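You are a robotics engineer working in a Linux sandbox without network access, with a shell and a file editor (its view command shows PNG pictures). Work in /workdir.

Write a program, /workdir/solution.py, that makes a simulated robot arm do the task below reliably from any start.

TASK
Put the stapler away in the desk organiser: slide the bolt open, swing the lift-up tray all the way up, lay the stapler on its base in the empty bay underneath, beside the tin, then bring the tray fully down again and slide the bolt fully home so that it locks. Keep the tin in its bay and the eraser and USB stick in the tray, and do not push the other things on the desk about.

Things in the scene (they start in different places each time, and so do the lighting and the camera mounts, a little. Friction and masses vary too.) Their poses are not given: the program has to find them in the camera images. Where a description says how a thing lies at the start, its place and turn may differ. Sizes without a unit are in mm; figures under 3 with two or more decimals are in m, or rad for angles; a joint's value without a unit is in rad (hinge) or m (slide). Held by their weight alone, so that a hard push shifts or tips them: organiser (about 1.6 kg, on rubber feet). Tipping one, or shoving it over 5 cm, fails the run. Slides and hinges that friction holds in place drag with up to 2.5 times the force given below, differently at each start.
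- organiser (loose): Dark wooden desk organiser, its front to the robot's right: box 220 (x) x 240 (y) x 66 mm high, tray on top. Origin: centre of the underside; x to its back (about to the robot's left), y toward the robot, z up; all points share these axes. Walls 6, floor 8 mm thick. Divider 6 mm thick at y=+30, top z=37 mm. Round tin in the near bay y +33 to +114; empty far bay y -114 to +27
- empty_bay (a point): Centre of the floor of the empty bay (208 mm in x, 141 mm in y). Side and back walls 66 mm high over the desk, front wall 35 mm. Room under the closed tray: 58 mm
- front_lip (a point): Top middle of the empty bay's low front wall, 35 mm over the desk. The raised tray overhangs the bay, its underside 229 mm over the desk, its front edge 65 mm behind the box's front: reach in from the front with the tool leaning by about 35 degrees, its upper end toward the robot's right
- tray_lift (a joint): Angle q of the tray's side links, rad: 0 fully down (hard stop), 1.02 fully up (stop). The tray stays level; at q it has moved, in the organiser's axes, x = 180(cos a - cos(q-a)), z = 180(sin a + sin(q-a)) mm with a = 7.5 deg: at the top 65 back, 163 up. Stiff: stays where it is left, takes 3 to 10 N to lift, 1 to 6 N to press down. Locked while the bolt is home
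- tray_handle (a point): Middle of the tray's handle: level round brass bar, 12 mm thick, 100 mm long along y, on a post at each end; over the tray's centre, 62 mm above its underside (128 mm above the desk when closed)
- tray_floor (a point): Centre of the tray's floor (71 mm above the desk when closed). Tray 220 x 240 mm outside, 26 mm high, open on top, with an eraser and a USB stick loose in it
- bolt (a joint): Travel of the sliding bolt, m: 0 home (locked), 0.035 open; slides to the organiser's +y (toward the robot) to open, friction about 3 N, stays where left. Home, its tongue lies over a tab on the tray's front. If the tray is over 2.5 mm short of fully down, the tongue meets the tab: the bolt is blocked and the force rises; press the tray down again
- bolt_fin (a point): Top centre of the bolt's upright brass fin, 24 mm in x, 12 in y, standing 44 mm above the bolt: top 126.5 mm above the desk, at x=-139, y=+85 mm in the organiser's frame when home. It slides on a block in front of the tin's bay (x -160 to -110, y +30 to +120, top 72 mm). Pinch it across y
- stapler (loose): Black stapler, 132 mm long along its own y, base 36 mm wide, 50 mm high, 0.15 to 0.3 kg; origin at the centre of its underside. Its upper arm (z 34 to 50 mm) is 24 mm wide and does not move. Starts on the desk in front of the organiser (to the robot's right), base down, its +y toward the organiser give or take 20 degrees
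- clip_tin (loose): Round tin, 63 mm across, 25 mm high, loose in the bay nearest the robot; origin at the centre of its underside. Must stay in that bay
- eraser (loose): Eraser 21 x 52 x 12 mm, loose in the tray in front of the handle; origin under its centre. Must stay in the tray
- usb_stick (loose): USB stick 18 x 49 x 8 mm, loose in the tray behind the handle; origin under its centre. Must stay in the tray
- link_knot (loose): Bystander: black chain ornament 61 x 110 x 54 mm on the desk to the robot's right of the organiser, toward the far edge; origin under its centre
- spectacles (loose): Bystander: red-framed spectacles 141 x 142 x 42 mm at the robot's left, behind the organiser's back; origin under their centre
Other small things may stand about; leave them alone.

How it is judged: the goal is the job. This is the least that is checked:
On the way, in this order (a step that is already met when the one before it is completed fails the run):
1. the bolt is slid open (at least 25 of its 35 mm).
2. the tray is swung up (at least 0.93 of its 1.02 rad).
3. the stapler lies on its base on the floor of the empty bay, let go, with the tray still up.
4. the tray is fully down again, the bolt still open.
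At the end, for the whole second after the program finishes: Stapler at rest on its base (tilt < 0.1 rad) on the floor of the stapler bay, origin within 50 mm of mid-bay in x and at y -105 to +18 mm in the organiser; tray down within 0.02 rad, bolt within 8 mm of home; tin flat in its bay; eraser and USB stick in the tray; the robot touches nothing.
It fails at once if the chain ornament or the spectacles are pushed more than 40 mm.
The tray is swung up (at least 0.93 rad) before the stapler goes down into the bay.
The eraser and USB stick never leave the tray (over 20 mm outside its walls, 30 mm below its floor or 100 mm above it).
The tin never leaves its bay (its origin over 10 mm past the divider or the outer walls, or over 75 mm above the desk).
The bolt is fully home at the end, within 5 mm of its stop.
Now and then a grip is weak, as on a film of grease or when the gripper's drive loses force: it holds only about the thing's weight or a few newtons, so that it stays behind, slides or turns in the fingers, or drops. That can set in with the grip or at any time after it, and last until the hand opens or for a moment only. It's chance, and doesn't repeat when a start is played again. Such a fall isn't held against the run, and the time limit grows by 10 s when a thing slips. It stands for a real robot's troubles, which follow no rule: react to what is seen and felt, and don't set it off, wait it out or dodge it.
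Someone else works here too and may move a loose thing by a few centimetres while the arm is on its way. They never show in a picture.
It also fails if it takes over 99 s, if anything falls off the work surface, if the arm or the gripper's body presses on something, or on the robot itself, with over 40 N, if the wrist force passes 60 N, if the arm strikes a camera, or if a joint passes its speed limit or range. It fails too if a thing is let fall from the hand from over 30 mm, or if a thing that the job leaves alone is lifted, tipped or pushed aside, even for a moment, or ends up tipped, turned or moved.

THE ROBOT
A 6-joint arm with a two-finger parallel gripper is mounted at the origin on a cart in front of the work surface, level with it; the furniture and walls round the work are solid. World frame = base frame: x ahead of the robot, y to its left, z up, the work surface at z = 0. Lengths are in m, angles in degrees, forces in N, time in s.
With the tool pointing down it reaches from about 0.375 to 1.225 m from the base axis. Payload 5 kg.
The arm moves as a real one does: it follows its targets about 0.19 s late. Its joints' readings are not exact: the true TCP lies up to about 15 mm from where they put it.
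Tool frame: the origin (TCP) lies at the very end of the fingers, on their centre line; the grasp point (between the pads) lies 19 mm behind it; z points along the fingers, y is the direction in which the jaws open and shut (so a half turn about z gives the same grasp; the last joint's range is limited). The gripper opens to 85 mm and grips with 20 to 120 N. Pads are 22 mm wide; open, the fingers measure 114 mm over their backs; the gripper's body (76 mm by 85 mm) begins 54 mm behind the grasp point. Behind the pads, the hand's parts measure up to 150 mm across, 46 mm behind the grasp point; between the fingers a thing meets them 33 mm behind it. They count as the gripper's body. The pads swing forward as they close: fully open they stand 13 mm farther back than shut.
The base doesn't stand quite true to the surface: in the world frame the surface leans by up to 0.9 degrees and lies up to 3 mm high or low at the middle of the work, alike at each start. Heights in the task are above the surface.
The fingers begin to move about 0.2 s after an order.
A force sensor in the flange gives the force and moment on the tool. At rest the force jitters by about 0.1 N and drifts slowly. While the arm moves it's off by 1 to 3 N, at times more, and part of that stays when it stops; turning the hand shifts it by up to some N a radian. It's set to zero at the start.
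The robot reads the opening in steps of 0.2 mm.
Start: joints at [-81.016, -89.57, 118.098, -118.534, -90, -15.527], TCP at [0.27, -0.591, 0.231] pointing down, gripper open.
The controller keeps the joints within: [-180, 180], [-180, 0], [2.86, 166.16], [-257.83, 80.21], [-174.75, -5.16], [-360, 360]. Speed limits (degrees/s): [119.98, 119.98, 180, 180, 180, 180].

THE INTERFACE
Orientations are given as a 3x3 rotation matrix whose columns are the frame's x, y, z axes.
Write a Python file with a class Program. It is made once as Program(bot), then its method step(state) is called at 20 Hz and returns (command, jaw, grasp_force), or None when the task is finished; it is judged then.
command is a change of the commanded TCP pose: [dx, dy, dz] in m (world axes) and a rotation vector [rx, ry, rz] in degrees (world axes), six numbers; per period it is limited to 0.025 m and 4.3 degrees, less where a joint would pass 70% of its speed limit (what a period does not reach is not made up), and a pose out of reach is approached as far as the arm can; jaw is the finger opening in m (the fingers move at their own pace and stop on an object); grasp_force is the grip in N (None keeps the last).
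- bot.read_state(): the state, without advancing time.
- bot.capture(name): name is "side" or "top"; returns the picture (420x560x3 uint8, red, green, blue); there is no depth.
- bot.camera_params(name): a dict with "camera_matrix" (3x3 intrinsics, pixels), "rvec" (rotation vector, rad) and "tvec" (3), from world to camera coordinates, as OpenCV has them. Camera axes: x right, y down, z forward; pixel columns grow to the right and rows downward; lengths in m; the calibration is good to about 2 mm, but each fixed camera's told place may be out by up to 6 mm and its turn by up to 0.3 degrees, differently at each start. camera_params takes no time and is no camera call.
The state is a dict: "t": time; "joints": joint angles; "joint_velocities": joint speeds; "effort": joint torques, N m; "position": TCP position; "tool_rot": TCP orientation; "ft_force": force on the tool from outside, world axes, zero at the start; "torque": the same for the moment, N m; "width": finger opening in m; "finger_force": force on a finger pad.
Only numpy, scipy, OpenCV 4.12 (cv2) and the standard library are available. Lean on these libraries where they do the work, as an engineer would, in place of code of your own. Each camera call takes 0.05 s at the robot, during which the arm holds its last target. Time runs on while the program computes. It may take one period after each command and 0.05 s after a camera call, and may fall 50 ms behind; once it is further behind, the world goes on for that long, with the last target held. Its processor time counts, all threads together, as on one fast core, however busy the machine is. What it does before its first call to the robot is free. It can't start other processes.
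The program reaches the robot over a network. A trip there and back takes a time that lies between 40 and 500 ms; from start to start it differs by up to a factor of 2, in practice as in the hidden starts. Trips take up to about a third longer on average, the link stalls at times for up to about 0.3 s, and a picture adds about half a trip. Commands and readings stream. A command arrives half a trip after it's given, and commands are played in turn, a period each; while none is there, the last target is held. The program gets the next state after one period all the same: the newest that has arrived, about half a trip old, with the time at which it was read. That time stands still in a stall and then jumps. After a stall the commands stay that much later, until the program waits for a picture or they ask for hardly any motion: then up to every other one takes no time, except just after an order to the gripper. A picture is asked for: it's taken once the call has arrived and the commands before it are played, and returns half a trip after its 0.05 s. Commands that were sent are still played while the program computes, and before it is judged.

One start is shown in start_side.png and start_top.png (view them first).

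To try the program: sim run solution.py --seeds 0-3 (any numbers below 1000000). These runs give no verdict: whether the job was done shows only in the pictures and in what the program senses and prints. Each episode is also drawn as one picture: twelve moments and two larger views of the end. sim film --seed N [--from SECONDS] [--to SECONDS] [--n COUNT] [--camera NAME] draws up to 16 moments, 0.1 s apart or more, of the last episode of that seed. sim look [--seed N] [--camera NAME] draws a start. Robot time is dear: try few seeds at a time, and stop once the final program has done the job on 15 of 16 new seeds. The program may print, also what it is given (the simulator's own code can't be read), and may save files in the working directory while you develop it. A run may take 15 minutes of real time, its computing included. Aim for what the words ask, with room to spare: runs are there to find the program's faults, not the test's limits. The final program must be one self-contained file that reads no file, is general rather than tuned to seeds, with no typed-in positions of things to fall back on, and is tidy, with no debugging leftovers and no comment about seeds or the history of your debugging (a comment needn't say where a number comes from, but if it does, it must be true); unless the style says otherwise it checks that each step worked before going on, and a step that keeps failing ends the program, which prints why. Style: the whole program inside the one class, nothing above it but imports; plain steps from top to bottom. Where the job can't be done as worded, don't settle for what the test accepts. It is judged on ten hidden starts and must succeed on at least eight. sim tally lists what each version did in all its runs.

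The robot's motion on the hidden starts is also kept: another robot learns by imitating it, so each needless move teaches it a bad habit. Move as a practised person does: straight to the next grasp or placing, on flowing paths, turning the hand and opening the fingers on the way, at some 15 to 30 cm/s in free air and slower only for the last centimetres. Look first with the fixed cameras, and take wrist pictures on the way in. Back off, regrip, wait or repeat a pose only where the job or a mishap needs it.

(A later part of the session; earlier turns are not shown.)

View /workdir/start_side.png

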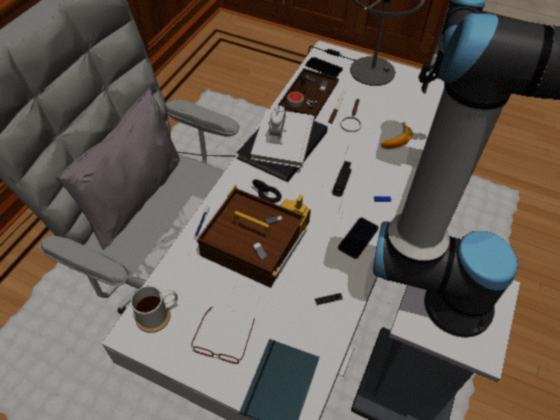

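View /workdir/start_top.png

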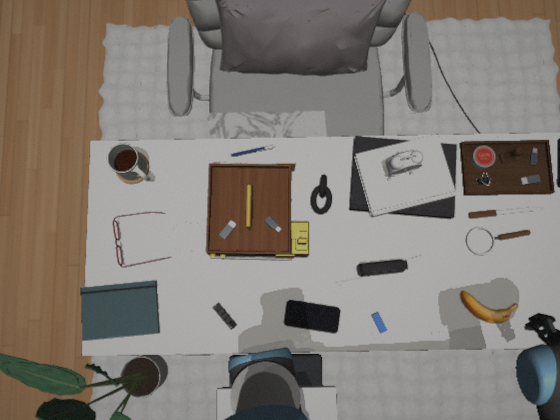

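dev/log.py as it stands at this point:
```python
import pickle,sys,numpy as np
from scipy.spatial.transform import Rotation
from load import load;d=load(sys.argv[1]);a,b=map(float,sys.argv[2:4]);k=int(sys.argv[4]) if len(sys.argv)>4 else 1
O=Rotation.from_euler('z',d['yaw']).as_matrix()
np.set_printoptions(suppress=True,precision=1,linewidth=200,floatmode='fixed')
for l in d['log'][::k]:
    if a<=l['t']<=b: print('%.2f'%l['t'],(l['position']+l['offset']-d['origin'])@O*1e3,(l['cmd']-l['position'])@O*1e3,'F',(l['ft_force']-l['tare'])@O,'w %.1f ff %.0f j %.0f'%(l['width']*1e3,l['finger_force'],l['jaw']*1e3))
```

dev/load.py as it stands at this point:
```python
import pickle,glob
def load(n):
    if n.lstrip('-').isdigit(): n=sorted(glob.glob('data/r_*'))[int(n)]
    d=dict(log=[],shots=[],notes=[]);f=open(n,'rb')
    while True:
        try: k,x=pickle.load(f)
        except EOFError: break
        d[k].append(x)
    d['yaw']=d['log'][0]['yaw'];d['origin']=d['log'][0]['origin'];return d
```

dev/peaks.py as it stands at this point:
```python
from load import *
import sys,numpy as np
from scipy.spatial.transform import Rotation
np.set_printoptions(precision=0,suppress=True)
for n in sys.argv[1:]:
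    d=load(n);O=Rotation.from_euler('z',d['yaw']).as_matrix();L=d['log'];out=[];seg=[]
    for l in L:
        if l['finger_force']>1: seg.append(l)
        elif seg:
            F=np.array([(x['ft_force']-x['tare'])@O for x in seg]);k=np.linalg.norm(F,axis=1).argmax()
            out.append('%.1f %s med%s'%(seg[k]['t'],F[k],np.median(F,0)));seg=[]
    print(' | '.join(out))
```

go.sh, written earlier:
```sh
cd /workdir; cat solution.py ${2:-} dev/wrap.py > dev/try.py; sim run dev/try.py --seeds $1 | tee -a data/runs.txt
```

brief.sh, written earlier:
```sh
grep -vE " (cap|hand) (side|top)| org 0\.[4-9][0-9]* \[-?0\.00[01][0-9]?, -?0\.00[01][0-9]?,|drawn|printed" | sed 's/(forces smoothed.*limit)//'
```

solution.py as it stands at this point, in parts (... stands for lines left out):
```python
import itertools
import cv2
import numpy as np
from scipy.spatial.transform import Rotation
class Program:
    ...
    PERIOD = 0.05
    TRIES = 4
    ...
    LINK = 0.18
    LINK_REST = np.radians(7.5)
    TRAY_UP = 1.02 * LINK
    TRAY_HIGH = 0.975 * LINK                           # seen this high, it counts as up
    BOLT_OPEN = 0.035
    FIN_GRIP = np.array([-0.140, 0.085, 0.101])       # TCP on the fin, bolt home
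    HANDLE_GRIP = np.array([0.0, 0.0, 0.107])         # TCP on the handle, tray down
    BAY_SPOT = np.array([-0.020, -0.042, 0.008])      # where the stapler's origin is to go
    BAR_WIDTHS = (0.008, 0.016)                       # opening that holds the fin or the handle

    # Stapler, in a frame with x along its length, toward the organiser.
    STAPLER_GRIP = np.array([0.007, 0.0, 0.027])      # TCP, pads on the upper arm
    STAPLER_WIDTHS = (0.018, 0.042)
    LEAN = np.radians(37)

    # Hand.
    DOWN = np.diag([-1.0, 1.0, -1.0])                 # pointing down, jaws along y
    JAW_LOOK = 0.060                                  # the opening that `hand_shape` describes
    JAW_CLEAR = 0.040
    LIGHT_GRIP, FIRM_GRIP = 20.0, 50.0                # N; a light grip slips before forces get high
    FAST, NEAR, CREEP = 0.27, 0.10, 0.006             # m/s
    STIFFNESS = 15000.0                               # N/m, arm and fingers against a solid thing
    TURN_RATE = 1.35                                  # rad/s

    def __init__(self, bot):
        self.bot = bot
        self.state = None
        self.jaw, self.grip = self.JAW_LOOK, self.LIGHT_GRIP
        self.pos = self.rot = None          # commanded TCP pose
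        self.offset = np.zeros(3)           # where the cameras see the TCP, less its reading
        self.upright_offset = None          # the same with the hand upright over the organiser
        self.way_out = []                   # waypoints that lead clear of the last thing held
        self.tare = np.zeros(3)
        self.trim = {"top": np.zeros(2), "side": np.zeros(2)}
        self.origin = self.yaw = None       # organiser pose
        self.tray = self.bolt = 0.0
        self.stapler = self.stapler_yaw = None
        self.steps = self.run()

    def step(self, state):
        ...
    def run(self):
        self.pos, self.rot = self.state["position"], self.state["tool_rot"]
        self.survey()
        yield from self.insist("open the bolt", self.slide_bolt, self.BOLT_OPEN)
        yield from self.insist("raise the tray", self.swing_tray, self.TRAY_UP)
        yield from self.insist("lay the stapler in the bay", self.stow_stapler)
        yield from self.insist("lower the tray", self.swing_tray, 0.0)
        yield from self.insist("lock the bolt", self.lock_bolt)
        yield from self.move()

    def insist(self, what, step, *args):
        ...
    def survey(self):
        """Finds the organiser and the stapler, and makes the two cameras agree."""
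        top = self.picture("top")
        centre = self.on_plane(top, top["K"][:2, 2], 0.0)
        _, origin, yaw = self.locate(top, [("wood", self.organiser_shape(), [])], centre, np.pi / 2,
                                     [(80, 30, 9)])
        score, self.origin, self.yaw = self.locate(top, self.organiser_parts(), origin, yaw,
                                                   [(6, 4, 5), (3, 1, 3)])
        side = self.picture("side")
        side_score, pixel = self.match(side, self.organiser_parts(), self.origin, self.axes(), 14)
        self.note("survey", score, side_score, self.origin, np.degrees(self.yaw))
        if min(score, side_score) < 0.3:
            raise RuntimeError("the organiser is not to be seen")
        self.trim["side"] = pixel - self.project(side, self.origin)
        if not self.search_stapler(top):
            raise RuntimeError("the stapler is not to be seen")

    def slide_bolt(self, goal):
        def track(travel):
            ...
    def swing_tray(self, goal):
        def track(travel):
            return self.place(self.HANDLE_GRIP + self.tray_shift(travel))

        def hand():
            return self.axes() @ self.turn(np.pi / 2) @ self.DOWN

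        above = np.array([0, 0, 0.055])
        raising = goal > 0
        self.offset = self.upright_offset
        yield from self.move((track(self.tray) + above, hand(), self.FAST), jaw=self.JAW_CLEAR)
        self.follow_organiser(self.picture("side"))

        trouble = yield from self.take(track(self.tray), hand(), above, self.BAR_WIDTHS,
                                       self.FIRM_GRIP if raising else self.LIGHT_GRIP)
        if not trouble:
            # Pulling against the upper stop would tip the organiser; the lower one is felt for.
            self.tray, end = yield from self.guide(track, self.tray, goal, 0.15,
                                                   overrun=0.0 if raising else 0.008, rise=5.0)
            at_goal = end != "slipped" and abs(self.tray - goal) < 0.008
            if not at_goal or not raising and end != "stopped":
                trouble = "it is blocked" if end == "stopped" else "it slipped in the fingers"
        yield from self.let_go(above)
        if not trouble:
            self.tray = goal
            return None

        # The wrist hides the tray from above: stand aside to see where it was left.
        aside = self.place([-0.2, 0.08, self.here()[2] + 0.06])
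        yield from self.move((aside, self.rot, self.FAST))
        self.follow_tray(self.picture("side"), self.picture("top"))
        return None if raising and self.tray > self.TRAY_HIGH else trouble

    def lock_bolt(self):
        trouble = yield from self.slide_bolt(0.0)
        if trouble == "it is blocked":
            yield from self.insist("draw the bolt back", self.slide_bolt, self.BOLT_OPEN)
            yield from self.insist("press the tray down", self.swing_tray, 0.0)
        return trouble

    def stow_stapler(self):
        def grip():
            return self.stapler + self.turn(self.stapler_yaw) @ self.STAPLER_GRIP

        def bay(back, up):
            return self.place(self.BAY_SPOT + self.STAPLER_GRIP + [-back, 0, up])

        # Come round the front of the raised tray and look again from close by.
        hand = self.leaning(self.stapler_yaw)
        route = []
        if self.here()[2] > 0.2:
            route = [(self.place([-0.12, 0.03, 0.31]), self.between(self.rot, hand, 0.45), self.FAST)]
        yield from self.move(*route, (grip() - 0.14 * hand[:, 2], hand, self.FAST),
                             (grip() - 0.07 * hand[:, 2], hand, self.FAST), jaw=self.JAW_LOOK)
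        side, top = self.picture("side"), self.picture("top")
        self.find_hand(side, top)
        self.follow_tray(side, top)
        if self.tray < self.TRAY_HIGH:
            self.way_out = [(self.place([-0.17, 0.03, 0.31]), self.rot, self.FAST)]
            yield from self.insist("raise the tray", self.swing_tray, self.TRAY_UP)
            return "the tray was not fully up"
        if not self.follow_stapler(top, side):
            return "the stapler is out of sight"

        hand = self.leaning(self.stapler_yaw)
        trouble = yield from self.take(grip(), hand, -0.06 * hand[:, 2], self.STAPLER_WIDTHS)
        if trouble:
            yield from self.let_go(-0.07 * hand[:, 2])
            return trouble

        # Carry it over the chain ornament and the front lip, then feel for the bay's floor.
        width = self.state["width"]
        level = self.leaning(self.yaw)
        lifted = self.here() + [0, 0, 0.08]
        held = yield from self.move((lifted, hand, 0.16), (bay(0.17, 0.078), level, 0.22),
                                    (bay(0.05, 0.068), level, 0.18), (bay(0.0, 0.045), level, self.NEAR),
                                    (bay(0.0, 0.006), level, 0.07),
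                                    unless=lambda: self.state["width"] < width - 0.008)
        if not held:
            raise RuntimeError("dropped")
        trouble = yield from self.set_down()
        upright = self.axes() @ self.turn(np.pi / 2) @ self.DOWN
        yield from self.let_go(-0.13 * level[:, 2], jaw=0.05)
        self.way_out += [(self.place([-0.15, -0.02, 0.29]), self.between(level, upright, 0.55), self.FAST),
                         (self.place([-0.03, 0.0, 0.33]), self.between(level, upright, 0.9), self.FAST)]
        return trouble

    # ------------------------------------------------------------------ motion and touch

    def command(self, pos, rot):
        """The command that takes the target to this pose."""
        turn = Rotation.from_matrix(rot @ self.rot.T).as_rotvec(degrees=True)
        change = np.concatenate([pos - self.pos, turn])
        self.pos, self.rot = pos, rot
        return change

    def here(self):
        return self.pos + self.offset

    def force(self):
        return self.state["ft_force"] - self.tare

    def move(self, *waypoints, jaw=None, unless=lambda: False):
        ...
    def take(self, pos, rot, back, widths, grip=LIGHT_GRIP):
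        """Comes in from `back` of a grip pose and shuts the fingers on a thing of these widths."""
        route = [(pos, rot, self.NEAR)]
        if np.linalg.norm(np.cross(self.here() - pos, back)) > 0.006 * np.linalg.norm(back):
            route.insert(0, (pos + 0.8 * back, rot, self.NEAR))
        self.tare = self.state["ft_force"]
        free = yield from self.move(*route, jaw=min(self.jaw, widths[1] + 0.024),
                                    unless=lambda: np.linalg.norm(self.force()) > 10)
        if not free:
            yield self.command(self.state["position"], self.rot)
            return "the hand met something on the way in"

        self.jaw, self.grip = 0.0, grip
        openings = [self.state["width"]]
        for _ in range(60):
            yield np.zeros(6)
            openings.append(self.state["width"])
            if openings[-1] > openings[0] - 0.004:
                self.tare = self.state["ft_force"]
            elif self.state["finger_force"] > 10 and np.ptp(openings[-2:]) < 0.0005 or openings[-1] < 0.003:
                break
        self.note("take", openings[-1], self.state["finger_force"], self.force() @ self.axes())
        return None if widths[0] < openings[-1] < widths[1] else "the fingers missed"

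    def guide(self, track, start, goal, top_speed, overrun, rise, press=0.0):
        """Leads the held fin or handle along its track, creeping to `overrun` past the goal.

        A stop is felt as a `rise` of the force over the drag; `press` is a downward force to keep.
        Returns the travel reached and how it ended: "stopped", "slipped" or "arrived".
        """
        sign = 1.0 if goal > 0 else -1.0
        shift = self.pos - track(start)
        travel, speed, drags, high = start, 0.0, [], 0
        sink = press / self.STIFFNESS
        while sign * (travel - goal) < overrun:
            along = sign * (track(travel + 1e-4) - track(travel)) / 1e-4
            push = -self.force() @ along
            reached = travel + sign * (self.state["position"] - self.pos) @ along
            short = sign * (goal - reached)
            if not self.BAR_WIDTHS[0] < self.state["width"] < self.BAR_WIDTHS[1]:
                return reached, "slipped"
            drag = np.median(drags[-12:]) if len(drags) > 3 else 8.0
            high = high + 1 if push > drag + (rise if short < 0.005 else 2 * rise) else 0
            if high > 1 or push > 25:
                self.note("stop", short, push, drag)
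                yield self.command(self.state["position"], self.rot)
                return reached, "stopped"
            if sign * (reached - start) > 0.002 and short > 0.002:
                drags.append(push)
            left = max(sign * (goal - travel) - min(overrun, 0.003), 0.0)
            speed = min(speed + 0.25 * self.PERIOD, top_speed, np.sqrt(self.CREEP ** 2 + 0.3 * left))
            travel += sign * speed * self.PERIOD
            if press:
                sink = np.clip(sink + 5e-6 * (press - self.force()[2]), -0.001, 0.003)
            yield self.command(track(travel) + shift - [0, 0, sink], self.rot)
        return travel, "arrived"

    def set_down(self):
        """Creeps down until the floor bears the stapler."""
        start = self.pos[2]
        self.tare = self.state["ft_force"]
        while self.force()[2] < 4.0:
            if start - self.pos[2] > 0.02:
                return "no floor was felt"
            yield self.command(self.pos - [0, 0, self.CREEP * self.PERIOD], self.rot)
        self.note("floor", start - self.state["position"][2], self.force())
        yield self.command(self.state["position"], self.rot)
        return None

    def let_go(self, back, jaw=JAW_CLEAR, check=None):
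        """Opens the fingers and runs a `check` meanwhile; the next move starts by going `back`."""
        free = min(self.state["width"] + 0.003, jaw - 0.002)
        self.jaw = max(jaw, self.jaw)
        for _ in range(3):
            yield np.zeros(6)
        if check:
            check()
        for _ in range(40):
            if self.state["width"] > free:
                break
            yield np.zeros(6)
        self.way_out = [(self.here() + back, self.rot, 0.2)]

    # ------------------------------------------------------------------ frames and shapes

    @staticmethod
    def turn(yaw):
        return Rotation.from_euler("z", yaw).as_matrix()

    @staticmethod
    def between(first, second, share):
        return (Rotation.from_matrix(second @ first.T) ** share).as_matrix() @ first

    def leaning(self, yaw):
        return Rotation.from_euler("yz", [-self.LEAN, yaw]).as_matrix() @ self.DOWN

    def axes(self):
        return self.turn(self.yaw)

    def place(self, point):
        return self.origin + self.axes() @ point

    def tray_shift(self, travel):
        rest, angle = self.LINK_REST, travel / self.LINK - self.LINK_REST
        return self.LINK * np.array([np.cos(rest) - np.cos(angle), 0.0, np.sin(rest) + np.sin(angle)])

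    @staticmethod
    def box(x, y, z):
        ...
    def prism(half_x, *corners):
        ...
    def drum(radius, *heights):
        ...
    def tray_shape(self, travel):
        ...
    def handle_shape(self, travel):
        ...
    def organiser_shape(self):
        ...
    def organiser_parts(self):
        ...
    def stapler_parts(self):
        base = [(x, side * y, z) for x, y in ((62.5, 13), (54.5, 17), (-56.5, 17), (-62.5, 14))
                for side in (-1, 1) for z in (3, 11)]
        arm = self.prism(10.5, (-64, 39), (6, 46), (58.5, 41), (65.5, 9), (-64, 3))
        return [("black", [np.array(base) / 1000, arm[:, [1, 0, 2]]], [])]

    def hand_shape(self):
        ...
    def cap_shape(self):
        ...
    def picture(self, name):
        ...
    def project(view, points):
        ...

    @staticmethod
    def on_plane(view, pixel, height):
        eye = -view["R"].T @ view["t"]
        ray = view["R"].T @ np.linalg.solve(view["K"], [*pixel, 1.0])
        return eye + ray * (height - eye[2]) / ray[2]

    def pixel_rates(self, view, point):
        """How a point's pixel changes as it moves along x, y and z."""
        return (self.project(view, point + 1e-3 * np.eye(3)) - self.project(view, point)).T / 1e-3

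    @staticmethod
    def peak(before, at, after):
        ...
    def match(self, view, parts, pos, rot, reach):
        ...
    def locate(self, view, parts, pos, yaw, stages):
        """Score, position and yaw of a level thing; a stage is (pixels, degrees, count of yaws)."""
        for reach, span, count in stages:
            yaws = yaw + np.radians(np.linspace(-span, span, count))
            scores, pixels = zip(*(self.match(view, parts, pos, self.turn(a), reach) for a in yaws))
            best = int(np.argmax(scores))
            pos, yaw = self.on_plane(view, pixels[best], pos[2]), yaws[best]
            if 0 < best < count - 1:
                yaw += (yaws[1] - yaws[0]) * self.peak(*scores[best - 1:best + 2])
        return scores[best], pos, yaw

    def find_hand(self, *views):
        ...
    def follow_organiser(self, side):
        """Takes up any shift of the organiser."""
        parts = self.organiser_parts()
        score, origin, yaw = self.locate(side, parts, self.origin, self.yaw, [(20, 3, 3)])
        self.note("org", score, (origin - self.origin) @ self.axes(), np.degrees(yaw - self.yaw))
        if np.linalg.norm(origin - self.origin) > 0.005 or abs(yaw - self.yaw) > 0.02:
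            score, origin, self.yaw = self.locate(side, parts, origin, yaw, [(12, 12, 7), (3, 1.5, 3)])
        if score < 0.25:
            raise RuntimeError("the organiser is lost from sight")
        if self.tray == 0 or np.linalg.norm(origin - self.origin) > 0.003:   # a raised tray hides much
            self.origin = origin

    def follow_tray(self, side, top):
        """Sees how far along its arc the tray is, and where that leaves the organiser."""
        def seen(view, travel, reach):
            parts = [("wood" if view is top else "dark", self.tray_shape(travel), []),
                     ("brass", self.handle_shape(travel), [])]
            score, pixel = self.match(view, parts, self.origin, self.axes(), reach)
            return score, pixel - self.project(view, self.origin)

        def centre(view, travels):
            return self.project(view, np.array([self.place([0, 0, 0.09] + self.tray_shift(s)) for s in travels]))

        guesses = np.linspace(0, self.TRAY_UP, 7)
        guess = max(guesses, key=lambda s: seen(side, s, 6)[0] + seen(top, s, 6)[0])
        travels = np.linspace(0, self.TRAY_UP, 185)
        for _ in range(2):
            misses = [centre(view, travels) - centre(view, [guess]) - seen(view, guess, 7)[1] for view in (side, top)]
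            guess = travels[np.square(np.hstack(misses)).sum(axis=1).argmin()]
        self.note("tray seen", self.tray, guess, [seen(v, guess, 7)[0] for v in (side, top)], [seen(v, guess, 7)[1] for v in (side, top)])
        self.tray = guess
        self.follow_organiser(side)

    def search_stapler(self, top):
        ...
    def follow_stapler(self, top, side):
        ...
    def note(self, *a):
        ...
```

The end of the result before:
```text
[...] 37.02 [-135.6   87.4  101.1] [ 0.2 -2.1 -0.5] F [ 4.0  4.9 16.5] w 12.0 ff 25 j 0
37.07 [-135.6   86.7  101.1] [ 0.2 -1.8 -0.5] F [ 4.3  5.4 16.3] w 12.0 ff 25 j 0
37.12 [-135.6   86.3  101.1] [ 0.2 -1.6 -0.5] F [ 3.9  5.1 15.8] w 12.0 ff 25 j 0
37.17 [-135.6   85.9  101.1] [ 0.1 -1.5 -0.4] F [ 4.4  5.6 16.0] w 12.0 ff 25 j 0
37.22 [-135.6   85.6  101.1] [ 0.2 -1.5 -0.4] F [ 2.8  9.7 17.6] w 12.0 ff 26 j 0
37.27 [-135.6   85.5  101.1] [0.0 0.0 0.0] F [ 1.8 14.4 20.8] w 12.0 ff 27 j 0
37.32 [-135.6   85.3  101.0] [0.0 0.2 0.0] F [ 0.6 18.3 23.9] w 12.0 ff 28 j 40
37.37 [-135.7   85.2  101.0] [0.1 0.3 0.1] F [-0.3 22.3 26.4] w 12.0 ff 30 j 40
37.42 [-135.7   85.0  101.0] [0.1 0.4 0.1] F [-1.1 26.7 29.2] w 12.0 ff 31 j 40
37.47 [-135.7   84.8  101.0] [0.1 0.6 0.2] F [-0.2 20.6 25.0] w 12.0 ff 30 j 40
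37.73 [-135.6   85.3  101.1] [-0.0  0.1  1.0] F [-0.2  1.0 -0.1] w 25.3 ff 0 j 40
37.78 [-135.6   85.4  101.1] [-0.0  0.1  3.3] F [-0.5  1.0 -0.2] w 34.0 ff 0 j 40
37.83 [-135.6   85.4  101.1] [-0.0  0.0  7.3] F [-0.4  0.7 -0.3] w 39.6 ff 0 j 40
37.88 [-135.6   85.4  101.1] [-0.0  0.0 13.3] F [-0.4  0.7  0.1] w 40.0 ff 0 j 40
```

```bash
cd /workdir; python3 dev/log.py data/r_221961684.pkl 18.4 22.4 3; python3 - <<'E'
import sys;sys.path.insert(0,'dev')
from load import *;import numpy as np
for i in range(-7,0):
    t=np.array([l['t'] for l in load(str(i))['log']]);d=np.diff(t);print((d==0).sum(),np.sort(d)[-14:].round(2))
E
```

```text
18.41 [-403.8  -13.7   27.1] [0.0 0.1 0.7] F [ 0.7 -0.1  3.7] w 23.7 ff 24 j 0
18.56 [-403.8  -13.7   27.1] [ 0.0  0.1 10.5] F [ 0.1 -0.5  0.4] w 23.7 ff 24 j 0
18.71 [-403.6  -13.4   29.2] [-0.1 -0.1 29.8] F [ 0.3 -0.1 -2.2] w 23.7 ff 23 j 0
18.86 [-403.6  -13.4   39.8] [ 0.1 -0.2 43.0] F [ 0.8 -0.4 -3.0] w 23.7 ff 23 j 0
19.01 [-403.8  -13.6   59.5] [ 7.9 -1.0 41.9] F [ 0.1  0.3 -3.4] w 23.7 ff 23 j 0
19.16 [-402.7  -13.9   81.8] [31.9 -3.9 26.0] F [-0.1  0.6 -1.1] w 23.7 ff 23 j 0
19.31 [-392.8  -15.3   98.7] [54.5 -6.5 10.1] F [-1.6 -0.3 -1.2] w 23.7 ff 23 j 0
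19.46 [-369.1  -18.3  106.0] [63.6 -7.7  3.7] F [-0.5 -0.4 -2.2] w 23.7 ff 23 j 0
19.61 [-338.5  -22.2  108.3] [65.6 -7.9  2.2] F [-1.5 -0.3 -2.1] w 23.7 ff 23 j 0
19.76 [-306.2  -26.3  109.5] [66.0 -8.0  1.9] F [-0.8 -0.2 -1.1] w 23.7 ff 23 j 0
19.91 [-273.5  -30.4  110.4] [66.0 -7.9  1.8] F [-0.4  1.2 -2.7] w 23.7 ff 23 j 0
20.06 [-240.8  -34.6  111.2] [64.2 -6.6  0.8] F [-0.2  0.3 -1.1] w 23.7 ff 23 j 0
20.21 [-208.5  -38.5  111.9] [59.8 -3.4 -1.5] F [ 1.1 -0.5 -2.0] w 23.7 ff 23 j 0
20.36 [-178.0  -41.0  111.6] [56.2 -0.9 -3.5] F [-0.6 -0.1 -2.1] w 23.7 ff 23 j 0
20.51 [-149.7  -41.9  110.1] [54.8  0.0 -4.2] F [-0.4  1.2 -2.5] w 23.7 ff 23 j 0
20.66 [-122.5  -42.1  108.0] [52.8  0.2 -4.8] F [ 0.5 -0.4 -1.2] w 23.7 ff 23 j 0
20.81 [-95.7 -42.1 105.7] [44.9  0.2 -7.3] F [ 0.1  0.6 -2.0] w 23.7 ff 23 j 0
20.96 [-71.4 -42.0 102.7] [ 34.6   0.2 -10.4] F [-0.6 -1.3 -1.3] w 23.7 ff 23 j 0
21.11 [-52.5 -42.0  98.1] [ 29.2   0.1 -12.0] F [ 0.5  0.2 -0.9] w 23.7 ff 23 j 0
21.26 [-37.4 -41.9  92.2] [ 24.4   0.0 -13.5] F [ 0.8  0.6 -1.8] w 23.7 ff 23 j 0
21.41 [-24.1 -41.9  85.9] [ 14.1   0.0 -16.8] F [-0.2 -0.3 -2.0] w 23.7 ff 23 j 0
21.56 [-14.8 -41.8  78.3] [  4.8  -0.0 -19.6] F [ 0.1 -0.1 -1.6] w 23.7 ff 23 j 0
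21.71 [-11.1 -41.8  68.9] [  1.1  -0.1 -20.4] F [-0.0  0.2 -1.0] w 23.7 ff 23 j 0
21.86 [-10.2 -41.8  58.7] [  0.2  -0.1 -16.5] F [-0.8 -0.8 -1.2] w 23.7 ff 23 j 0
22.01 [-10.0 -41.8  49.2] [ 0.0 -0.1 -8.2] F [-0.5 -0.9 -1.5] w 23.7 ff 23 j 0
22.16 [-10.0 -41.7  43.3] [ 0.0 -0.2 -2.9] F [-0.3  0.8  0.1] w 23.7 ff 23 j 0
22.31 [-10.0 -41.7  41.3] [ 0.0 -0.1 -1.8] F [ 0.3 -0.1  0.2] w 23.7 ff 23 j 0
5 [0.06 0.06 0.18 0.19 0.2  0.2  0.2  0.23 0.31 0.34 0.35 0.36 0.4  0.55]
2 [0.05 0.05 0.05 0.07 0.16 0.21 0.22 0.22 0.22 0.24 0.33 0.38 0.38 0.43]
0 [0.05 0.05 0.05 0.05 0.05 0.25 0.26 0.26 0.26 0.27 0.4  0.46 0.46 0.52]
3 [0.05 0.05 0.05 0.08 0.21 0.22 0.22 0.23 0.24 0.33 0.35 0.37 0.37 0.37]
0 [0.05 0.05 0.05 0.05 0.05 0.21 0.21 0.21 0.21 0.21 0.33 0.37 0.37 0.38]
1 [0.05 0.05 0.05 0.05 0.13 0.21 0.22 0.22 0.22 0.24 0.34 0.38 0.38 0.38]
2 [0.06 0.06 0.06 0.06 0.17 0.26 0.26 0.27 0.27 0.27 0.42 0.47 0.52 0.53]
```

```bash
cd /workdir; python3 dev/log.py data/r_221961875.pkl 18.7 20.6 1; sim film --seed 1 --from 18.8 --to 20.3 --n 4 --camera top
```

```text
18.74 [-215.0  181.9   41.7] [-0.0 -1.3 48.5] F [-1.0  0.6 -4.1] w 23.7 ff 23 j 0
18.79 [-215.0  181.8   47.8] [ 0.4 -3.7 48.7] F [-0.2  0.4 -3.7] w 23.7 ff 23 j 0
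18.84 [-215.1  181.8   54.6] [ 1.2 -8.0 46.8] F [-0.1  0.4 -3.6] w 23.7 ff 23 j 0
18.89 [-215.2  181.7   61.9] [  2.3 -14.4  42.8] F [-0.8  1.0 -2.9] w 23.7 ff 23 j 0
18.94 [-215.2  181.6   69.4] [  3.7 -22.7  37.3] F [-1.4  0.4 -3.9] w 23.7 ff 23 j 0
18.99 [-215.2  181.1   76.9] [  5.3 -32.2  30.8] F [-0.3  1.0 -3.8] w 23.7 ff 23 j 0
19.04 [-215.0  179.9   83.9] [  6.9 -41.6  24.2] F [-1.3  1.3 -3.4] w 23.7 ff 23 j 0
19.09 [-214.7  177.6   90.3] [  8.3 -50.2  18.2] F [-1.2  1.2 -3.3] w 23.7 ff 23 j 0
19.14 [-214.2  173.9   95.6] [  9.5 -57.3  13.2] F [-1.8  1.8 -3.1] w 23.7 ff 23 j 0
19.19 [-213.3  168.5   99.7] [ 10.4 -62.7   9.3] F [-1.2  2.0 -3.0] w 23.7 ff 23 j 0
19.24 [-212.3  161.5  102.8] [ 11.1 -66.6   6.5] F [-1.0  0.6 -2.5] w 23.7 ff 23 j 0
19.29 [-211.0  153.2  104.9] [ 11.6 -69.2   4.7] F [-0.8  0.5 -4.0] w 23.7 ff 23 j 0
19.34 [-209.5  144.0  106.3] [ 11.9 -70.8   3.6] F [-0.5  1.1 -3.6] w 23.7 ff 23 j 0
19.39 [-208.0  134.1  107.2] [ 12.1 -71.8   3.0] F [-2.5  0.2 -3.5] w 23.7 ff 23 j 0
19.44 [-206.4  123.9  108.0] [ 12.2 -72.4   2.5] F [-2.7  0.6 -2.9] w 23.7 ff 23 j 0
19.49 [-205.0  113.3  108.5] [ 12.6 -72.8   2.2] F [-8.1  2.4 -2.5] w 23.7 ff 24 j 0
19.54 [-203.6  102.6  109.1] [ 12.9 -72.9   2.0] F [-10.5   2.8  -2.8] w 23.7 ff 24 j 0
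19.59 [-202.0   91.8  109.5] [ 13.1 -73.0   1.9] F [-8.8  2.6 -2.8] w 23.7 ff 24 j 0
19.64 [-200.2   81.1  109.8] [ 13.1 -73.0   1.8] F [-9.6  3.9 -1.8] w 23.7 ff 24 j 0
19.69 [-198.5   70.2  110.2] [ 13.1 -73.0   1.8] F [-2.1  0.3 -1.7] w 23.7 ff 23 j 0
19.74 [-196.2   59.5  110.3] [ 12.9 -72.6   1.8] F [-1.2  0.5 -3.1] w 23.7 ff 23 j 0
19.79 [-194.3   48.7  110.6] [ 13.8 -71.1   1.8] F [-2.0 -1.1 -3.3] w 23.7 ff 23 j 0
19.84 [-192.5   37.8  110.8] [ 15.9 -68.0   1.5] F [-1.4 -0.4 -3.5] w 23.7 ff 23 j 0
19.89 [-190.7   27.0  111.1] [ 19.3 -62.7   1.0] F [ 0.5 -0.4 -3.0] w 23.7 ff 23 j 0
19.94 [-189.0   16.2  111.4] [ 24.1 -55.5   0.3] F [-0.8 -0.2 -3.3] w 23.7 ff 23 j 0
19.99 [-187.0    5.6  111.7] [ 30.0 -46.7  -0.6] F [-1.3  0.3 -3.5] w 23.7 ff 23 j 0
20.04 [-184.8   -4.6  111.9] [ 36.3 -37.2  -1.5] F [-0.3  0.3 -3.2] w 23.7 ff 23 j 0
20.09 [-182.0  -13.9  112.1] [ 42.3 -28.0  -2.4] F [-0.6 -1.0 -4.2] w 23.7 ff 23 j 0
20.14 [-178.3  -21.9  112.0] [ 47.6 -20.0  -3.1] F [-1.0 -0.9 -2.6] w 23.7 ff 23 j 0
20.19 [-173.5  -28.4  111.9] [ 51.8 -13.5  -3.6] F [-0.7 -1.1 -2.4] w 23.7 ff 23 j 0
20.24 [-167.6  -33.3  111.5] [54.9 -8.6 -4.1] F [-1.0 -1.7 -3.2] w 23.7 ff 23 j 0
20.29 [-160.8  -36.6  111.1] [57.0 -5.3 -4.4] F [-0.9 -1.6 -3.8] w 23.7 ff 23 j 0
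20.34 [-153.1  -38.7  110.5] [58.3 -3.1 -4.5] F [-1.2 -1.4 -3.2] w 23.7 ff 23 j 0
20.39 [-145.0  -40.1  109.8] [59.0 -1.8 -4.6] F [-1.8 -1.3 -2.8] w 23.7 ff 23 j 0
20.44 [-136.5  -40.9  109.2] [59.1 -1.0 -4.8] F [-0.5 -2.1 -4.1] w 23.7 ff 23 j 0
20.49 [-127.8  -41.4  108.5] [58.4 -0.5 -5.2] F [-1.0 -0.9 -3.9] w 23.7 ff 23 j 0
20.54 [-119.0  -41.6  107.8] [56.8 -0.2 -5.8] F [-0.8 -1.4 -2.3] w 23.7 ff 23 j 0
20.59 [-110.1  -41.8  107.0] [54.2 -0.1 -6.6] F [-2.0 -0.1 -3.1] w 23.7 ff 23 j 0
picture: /workdir/pics/part_3_1.png
```

```bash
cd /workdir; python3 - <<'E'
s=open('solution.py').read()
def sub(a,b,new):
    global s
    i=s.index(a);j=s.index(b,i);s=s[:i]+new+s[j:]
def rep(a,b):
    global s
    assert a in s,a
    s=s.replace(a,b)
rep("    TRIES = 4\n","    TRIES = 4\n    DESK = Rotation.from_rotvec([0.010, -0.010, 0.0]).as_matrix()   # the desk's lean against the base\n")
rep("[-0.020, -0.042, 0.008]","[-0.018, -0.042, 0.008]")
rep("    STIFFNESS =","    LEAD = 0.0012                                     # most that a creeping target runs ahead of the arm\n    STIFFNESS =")
rep("        self.stapler = self.stapler_yaw = None\n","        self.stapler = self.stapler_yaw = None\n        self.stapler_dip = 0.0              # nose-down pitch, if it has fallen across the lip\n")
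rep('''self.insist("raise the tray", self.swing_tray, self.TRAY_UP)
        yield from self.insist("lay''','''self.insist("raise the tray", self.raise_tray)
        yield from self.insist("lay''')
rep('''        centre = self.on_plane(top, top["K"][:2, 2], 0.0)''','''        eye, sight = -top["R"].T @ top["t"], top["R"][2]
        centre = eye - sight * eye[2] / sight[2]''')
rep('''        if not self.search_stapler(top):
            raise''','''        if not self.find_stapler(top, self.place([-0.33, 0.06, 0.0]), self.yaw, (75, 56, 15), 0.5):
            raise''')
rep('''        # The wrist hides the tray from above: stand aside to see where it was left.
        aside = self.place([-0.2, 0.08, self.here()[2] + 0.06])
        yield from self.move((aside, self.rot, self.FAST))
''','''        # The wrist hides the tray from above: stand aside to see where it was left.
        self.way_out = [(self.here() + [0, 0, 0.085], self.rot, self.FAST)]
        yield from self.move((self.place([-0.2, 0.08, self.here()[2] + 0.085]), self.rot, self.FAST))
''')
rep("    def lock_bolt",'''    def raise_tray(self):
        trouble = yield from self.swing_tray(self.TRAY_UP)
        if trouble:
            return trouble
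        # The pictures taken over the stapler also show the tray, clear of the arm.
        round_front = self.place([-0.14, 0.03, 0.315])
        halfway = self.between(self.rot, self.stapler_grip()[1], 0.45)
        self.way_out.append((round_front, halfway, self.FAST))
        yield from self.come_to_stapler()
        if self.tray < self.TRAY_HIGH:
            self.way_out = [(self.place([-0.2, 0.03, 0.32]), halfway, self.FAST)]
            return "it is not fully up"
        return None

    def lock_bolt''')
sub("    def stow_stapler","    # ------------------------------------------------------------------ motion",'''    def come_to_stapler(self):
        """Brings the hand close to the stapler and looks again, as it may have been moved."""
        grip, hand = self.stapler_grip()
        yield from self.move((grip - 0.14 * hand[:, 2], hand, self.FAST),
                             (grip - 0.07 * hand[:, 2], hand, self.FAST), jaw=self.JAW_LOOK)
        side, top = self.picture("side"), self.picture("top")
        self.find_hand(side, top)
        self.follow_tray(side, top)
        if not self.find_stapler(top, self.stapler, self.stapler_yaw, (22, 24, 7), 0.4):
            yield from self.seek_stapler(self.stapler)

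    def stow_stapler(self):
        grip, hand = self.stapler_grip()
        trouble = yield from self.take(grip, hand, -0.06 * hand[:, 2], self.STAPLER_WIDTHS)
        if not trouble:
            trouble = yield from self.carry_in()
        if trouble:
            last_held = self.state["position"] + self.offset
            yield from self.let_go(-0.04 * self.rot[:, 2], jaw=self.JAW_LOOK)
            yield from self.seek_stapler(last_held)
            if self.local(self.stapler)[0] < -0.2:
                yield from self.come_to_stapler()
            return trouble

        # Out along the fingers, then up round the front of the tray.
        upright = self.axes() @ self.turn(np.pi / 2) @ self.DOWN
        yield from self.let_go(-0.13 * self.rot[:, 2], jaw=0.046)
        self.way_out += [(self.place([-0.15, -0.02, 0.29]), self.between(self.rot, upright, 0.55), self.FAST),
                         (self.place([-0.03, 0.0, 0.33]), self.between(self.rot, upright, 0.9), self.FAST)]
        return None

    def carry_in(self):
        """Takes the held stapler past the fin, over the chain ornament and the lip, to the floor."""
        def lost():
            return self.state["width"] < width - 0.008

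        width, level = self.state["width"], self.leaning(self.yaw)
        start, goal = self.local(self.here()), self.BAY_SPOT + self.STAPLER_GRIP
        route = [(goal + [-back, 0, up], speed)
                 for back, up, speed in ((0.195, 0.078, 0.24), (0.05, 0.068, 0.2), (0.0, 0.045, 0.12))
                 if goal[0] - back > start[0] + 0.015]
        lift = np.array([start[0], start[1], route[0][0][2] if route else start[2] + 0.01])
        if start[1] > 0.06:
            lift[0] = min(lift[0], -0.245)
        route.append((goal + [0, 0, 0.005], 0.07))
        hand = self.rot if start[0] < -0.2 else level
        yield from self.move((self.place(lift), hand, 0.16),
                             *((self.place(point), level, speed) for point, speed in route),
                             unless=lambda: lost() or np.linalg.norm(self.force()) > 20)
        if np.linalg.norm(self.force()) > 20:
            yield from self.halt()
            if np.linalg.norm(self.local(self.here()) - goal) > 0.025:
                raise RuntimeError("the stapler struck something on its way into the bay")
            return None

        self.tare = self.state["ft_force"]
        while not lost() and self.force()[2] < 3.5:
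            if self.local(self.here())[2] < goal[2] - 0.012:
                return "no floor was felt"
            creep = self.CREEP if self.state["position"][2] - self.pos[2] < self.LEAD else 0.0
            yield self.command(self.pos - [0, 0, creep * self.PERIOD], self.rot)
        if lost():
            return "it slipped from the fingers"
        self.note("floor", self.local(self.state["position"] + self.offset) - goal, self.force())
        yield from self.halt()
        return None

    def seek_stapler(self, near):
        """Backs the hand off and finds a lost stapler on the desk, across the lip or in the bay."""
        x, y, _ = self.local(near)
        yield from self.move((self.place([min(x - 0.13, -0.25), y, 0.16]), self.rot, self.FAST),
                             jaw=self.JAW_LOOK)
        top = self.picture("top")
        tray = self.project(top, self.tray_shape(self.tray)[0] @ self.axes().T + self.origin)
        cv2.fillConvexPoly(top["black"], cv2.convexHull(tray.round().astype(np.int32)), 0.5)
        if not self.find_stapler(top, self.place([x, y, 0.0]), self.yaw, (40, 80, 21), 0.5):
            if not self.find_stapler(top, self.place(self.BAY_SPOT + [-0.03, 0, 0]), self.yaw, (24, 21, 7), 0.2):
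                raise RuntimeError("the stapler is not to be seen on its base")

        # Across the lip it leans, with one end on the bay's floor or on the desk.
        x, y, _ = self.local(self.stapler)
        past_lip = x + 0.107
        if past_lip < -0.06 or not -0.12 < y < 0.03:
            height, self.stapler_dip = 0.0, 0.0
        elif past_lip > 0.066:
            height, self.stapler_dip = 0.008, 0.0
        else:
            slope = (0.027 if past_lip > 0 else -0.035) / (0.066 + abs(past_lip))
            height, self.stapler_dip = 0.035 - slope * past_lip, max(np.arctan(slope), 0.0)
        self.stapler = self.on_plane(top, self.project(top, self.stapler), self.place([x, y, height]))
        self.note("sought", self.local(self.stapler), self.stapler_dip)
        grip, hand = self.stapler_grip()
        if x >= -0.2:
            yield from self.move((grip - 0.12 * hand[:, 2], hand, self.FAST), (grip - 0.06 * hand[:, 2], hand, 0.2))

''')
rep('''    def here(self):''','''    def halt(self):
        """Takes the target back to where the arm is."""
        yield self.command(self.state["position"], self.rot)

    def here(self):''')
rep('''            yield self.command(self.state["position"], self.rot)
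            return "the hand''','''            yield from self.halt()
            return "the hand''')
rep('''                yield self.command(self.state["position"], self.rot)
                return reached''','''                yield from self.halt()
                return reached''')
rep("jaw=min(self.jaw, widths[1] + 0.024)","jaw=max(self.JAW_CLEAR, widths[1] + 0.008)")
rep("self.force()) > 10)","self.force()) > 12)")
sub("            travel += sign * speed","            yield self.command(track(travel)",'''            if left or sign * (travel - reached) < self.LEAD:
                travel += sign * speed * self.PERIOD
            if press and left:
                sink = np.clip(sink + 5e-6 * (press - self.force()[2]), -0.001, 0.003)
            elif press and self.force()[2] > press / 2:
                sink -= 5e-5
''')
sub("    def set_down","    def let_go","")
sub("    def leaning","    def tray_shift",'''    def leaning(self, yaw, dip=0.0):
        return self.DESK @ Rotation.from_euler("yz", [dip - self.LEAN, yaw]).as_matrix() @ self.DOWN

    def stapler_grip(self):
        lying = self.DESK @ Rotation.from_euler("yz", [self.stapler_dip, self.stapler_yaw]).as_matrix()
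        return self.stapler + lying @ self.STAPLER_GRIP, self.leaning(self.stapler_yaw, self.stapler_dip)

    def axes(self):
        return self.DESK @ self.turn(self.yaw)

    def place(self, point):
        """A point of the organiser's frame, in the world."""
        return self.origin + self.axes() @ point

    def local(self, point):
        return (point - self.origin) @ self.axes()

''')
sub("    @staticmethod\n    def on_plane","    def pixel_rates",'''    def on_plane(self, view, pixel, through):
        """The point seen at a pixel that is as high over the desk as the point `through`."""
        eye, normal = -view["R"].T @ view["t"], self.DESK[:, 2]
        ray = view["R"].T @ np.linalg.solve(view["K"], [*pixel, 1.0])
        return eye + ray * ((through - eye) @ normal) / (ray @ normal)

''')
rep("pos, self.turn(a), reach)","pos, self.DESK @ self.turn(a), reach)")
rep("pixels[best], pos[2])","pixels[best], pos)")
rep("for side in (-1, 1) for z in (3, 11)]","for side in (-1, 1) for z in (4, 13)]")
rep("(-64, 39), (6, 46), (58.5, 41), (65.5, 9), (-64, 3))","(-64, 41), (6, 48), (58.5, 43), (65.5, 11), (-64, 4))")
rep('''        if self.tray == 0 or np.linalg.norm(origin - self.origin) > 0.003:   # a raised tray hides much
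            self.origin = origin''','''        self.origin = origin''')
sub("        guesses = np.linspace(0, self.TRAY_UP, 7)","    def note",'''        def refine():
            travels = np.linspace(0, self.TRAY_UP, 185)
            misses = [centre(view, travels) - centre(view, [self.tray]) - seen(view, self.tray, 7)[1]
                      for view in (side, top)]
            self.tray = travels[np.square(np.hstack(misses)).sum(axis=1).argmin()]

        self.tray = max(np.linspace(0, self.TRAY_UP, 7), key=lambda s: seen(side, s, 7)[0] + seen(top, s, 7)[0])
        refine()
        self.follow_organiser(side)
        refine()
        self.note("tray seen", self.tray / self.LINK * 100, [seen(v, self.tray, 7)[0] for v in (side, top)], [seen(v, self.tray, 7)[1] for v in (side, top)])

    def find_stapler(self, top, near, yaw, search, least_score):
        """Takes the stapler's pose if a `search` stage of `locate` finds it clearly enough."""
        score, pos, yaw = self.locate(top, self.stapler_parts(), near, yaw, [search, (5, 6, 5), (3, 2, 3)])
        self.note("stapler", score, self.local(pos), np.degrees(yaw - self.yaw))
        if score > least_score:
            self.stapler, self.stapler_yaw = pos, yaw
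        return score > least_score

''')
open('solution.py','w').write(s)
E
bash dev/go.sh 1-1 | bash dev/brief.sh;  bash dev/go.sh 7-9 | bash dev/brief.sh; python3 dev/peaks.py -4 -3 -2 -1
```

```text
seed 1: stopped at 22.54 s: the force at the wrist passed 60 N (22.54 s, 0.05 s of it while the program computed)
  peaks : {'wrist_N': 60.05, 'joint_speed': 0.34}
    data/r_222509375.pkl
    0.35 survey 0.7001 0.5399 [0.6337, 0.0397, 0.0012] 99.7
    0.35 stapler 0.9182 [-0.222, 0.1831, 0.0] -6.1
    3.31 offset [-0.0092, 0.0062, -0.0056]
    4.96 take 0.0117 24.0 [0.6, 2.9, 3.0]
    7.76 stop -0.0001 7.5 3.8
    8.17 bolt stopped 0.0347
    11.88 take 0.0104 48.6 [-1.4, 0.7, 1.1]
    17.33 offset [-0.0071, 0.0129, -0.0017]
    17.33 org 0.5211 [0.003, 0.0002, 0.0] 0.1338
    17.33 tray seen 100.3 [0.4034, 0.523] [[-0.5, 0.1], [-0.0, -1.4]]
    17.33 stapler 0.7887 [-0.2264, 0.182, 0.0] -6.0
    19.08 take 0.0237 24.9 [-0.3, 0.2, 3.3]
1 run
seed 7: ran (48.24 s, 0.12 s of it while the program computed)
  peaks : {'wrist_N': 25.48, 'joint_speed': 0.35}
    data/r_222594825.pkl
    0.33 survey 0.7687 0.6666 [0.5856, 0.1042, 0.0015] 84.3
    0.33 stapler 0.916 [-0.4536, 0.1202, -0.0] 21.4
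    3.40 offset [-0.0033, -0.0001, 0.0022]
    5.00 take 0.0117 23.6 [-0.5, 3.4, 4.0]
    8.00 stop -0.0002 7.0 3.6
    8.38 org 0.645 [-0.0, 0.0004, 0.0] -0.1602
    8.38 bolt stopped 0.0348
    12.22 take 0.0106 48.6 [-1.3, 0.7, 0.1]
    18.36 offset [0.0009, 0.0098, 0.0091]
    18.36 tray seen 101.4 [0.4832, 0.6039] [[-0.0727, 0.0977], [0.0607, -0.0557]]
    18.36 stapler 0.8142 [-0.4559, 0.1199, -0.0] 21.3
    20.07 take 0.035 21.2 [-0.1, 0.6, 5.5]
    23.06 stapler 0.9063 [-0.3757, 0.0672, -0.0] 11.0
    23.06 sought [-0.3757, 0.0672, 0.0] 0.0
    24.48 offset [-0.0011, 0.0088, 0.0079]
    24.48 org 0.6006 [0.0003, 0.0, -0.0] 0.0517
    24.48 tray seen 101.4 [0.4827, 0.602] [[0.0146, 0.0599], [0.1503, -0.0405]]
    24.48 stapler 0.8769 [-0.376, 0.0672, 0.0] 10.9
    Trouble trying to lay the stapler in the bay: it slipped from the fingers.
    26.13 take 0.0347 19.5 [-0.4, 1.1, 5.9]
    30.58 floor [-0.0, 0.0001, 0.0025] [0.2, -0.7, 5.3]
    33.77 org 0.4152 [-0.0, 0.0005, 0.0] -0.0926
    35.32 take 0.0113 21.9 [-8.7, 2.0, 3.3]
    39.72 stop -0.0003 7.2 1.5
    42.16 org 0.6644 [0.0006, 0.0, -0.0] -0.1031
    43.71 take 0.0117 24.1 [0.8, -1.0, -0.3]
    45.76 stop -0.0007 10.3 3.0
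    46.15 bolt stopped -0.0008
    Done: the stapler is put away and the organiser is locked.
seed 8: ran (20.87 s, 0.06 s of it while the program computed)
  peaks : {'wrist_N': 30.22, 'joint_speed': 0.35}; upsets: ['stapler was moved 16 mm at 16.7 s']
    data/r_222594724.pkl
    0.26 survey 0.7565 0.7667 [0.5204, 0.0979, 0.0004] 96.3
    0.26 stapler 0.7254 [-0.3979, 0.1777, -0.0] -28.2
    3.09 offset [-0.005, -0.0019, -0.0002]
    4.69 take 0.0117 24.0 [-0.3, 5.5, 5.6]
    8.04 stop -0.0011 8.4 5.8
    8.38 bolt stopped 0.0355
    11.93 take 0.0106 48.6 [-1.7, 1.6, 2.1]
    17.66 offset [-0.0028, 0.0052, 0.0044]
    17.66 tray seen 101.4 [0.4769, 0.5918] [[-0.066, 0.0227], [-0.0407, -0.4392]]
    17.66 stapler 0.7406 [-0.3874, 0.1678, -0.0] -28.3
    19.47 take 0.0278 44.1 [4.1, 4.6, 30.0]
    Stopped: the stapler struck something on its way into the bay.
seed 9: ran (45.51 s, 0.13 s of it while the program computed)
  peaks : {'wrist_N': 14.38, 'joint_speed': 0.34}; upsets: ['stapler was moved 22 mm at 1.8 s']
    data/r_222594805.pkl
    0.26 survey 0.7633 0.6713 [0.6209, 0.0781, 0.001] 95.9
    0.26 stapler 0.8573 [-0.3496, 0.2376, 0.0] 2.9
    3.18 offset [0.0018, 0.0027, -0.0032]
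    3.18 org 0.6706 [-0.0, 0.0001, -0.0] 0.6659
    4.74 take 0.0117 23.7 [-0.4, 3.3, 4.0]
    7.29 stop 0.0 7.5 3.7
    7.63 org 0.6538 [-0.0, 0.0005, 0.0] 0.4665
    7.63 bolt stopped 0.0345
    11.22 take 0.0106 48.6 [-2.0, 1.3, 0.6]
    16.91 offset [0.0063, 0.0081, 0.0014]
    16.91 tray seen 100.9 [0.47, 0.5927] [[-0.1, 0.2], [-0.0, -1.4]]
    16.91 stapler 0.7187 [-0.3602, 0.2568, -0.0] 2.7
    18.73 take 0.0237 24.8 [0.2, 0.5, 3.8]
    21.02 stapler 0.8531 [-0.3599, 0.2596, 0.0] 2.5
    21.02 sought [-0.3599, 0.2596, 0.0] 0.0
    22.15 offset [0.0068, 0.0085, 0.0013]
    22.15 org 0.5997 [0.0002, 0.0, -0.0] 0.3722
    22.15 tray seen 100.9 [0.4744, 0.5928] [[-0.1, 0.2], [0.0, -1.4]]
    22.15 stapler 0.8296 [-0.3604, 0.2596, -0.0] 2.6
    Trouble trying to lay the stapler in the bay: it slipped from the fingers.
    23.82 take 0.0237 24.9 [0.0, 0.8, 3.4]
    28.17 floor [-0.0, 0.0, 0.0054] [-0.4, -0.2, 4.6]
    32.82 take 0.0113 22.4 [-0.3519, 0.7968, 0.9283]
    37.27 stop -0.0008 6.2 0.6251
    39.61 org 0.6542 [-0.0001, 0.0, -0.0] 0.4873
    41.21 take 0.0117 24.5 [0.9, -0.3, 2.5]
    43.10 stop -0.0005 10.8 3.4
    43.45 bolt stopped -0.0007
    Done: the stapler is put away and the organiser is locked.
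3 run
5.6 [ 3. -5.  7.] med[ 2. -4.  3.] | 13.8 [-0.  3. -9.] med[-2.  2. -6.]
5.5 [ 4. -6.  6.] med[ 1. -6.  3.] | 13.0 [-5.  3. -7.] med[-2.  3. -6.]
5.6 [ 2. -3.  8.] med[ 1. -4.  4.] | 13.2 [-1.  3. -9.] med[-2.  3. -7.] | 18.7 [ 2.  1. 11.] med[ 0.  0. -0.] | 23.8 [ 2.  0. 11.] med[-0.  0. -2.] | 34.2 [-11.  -2.   3.] med[-6. -5.  1.] | 41.9 [ 4.  4. 14.] med[ 3.  4. 10.]
8.0 [ 3. -7. -1.] med[ 2. -4.  3.] | 12.1 [-17.   1.  -0.] med[-1.  4. -7.] | 20.0 [-3.  4.  5.] med[-0.  1. -1.] | 30.7 [-1.  8. 29.] med[-0. -0. -2.] | 36.3 [-13.   6.  10.] med[-5. -6.  3.] | 45.8 [-4. 14. 12.] med[-0.  3. 10.]
```

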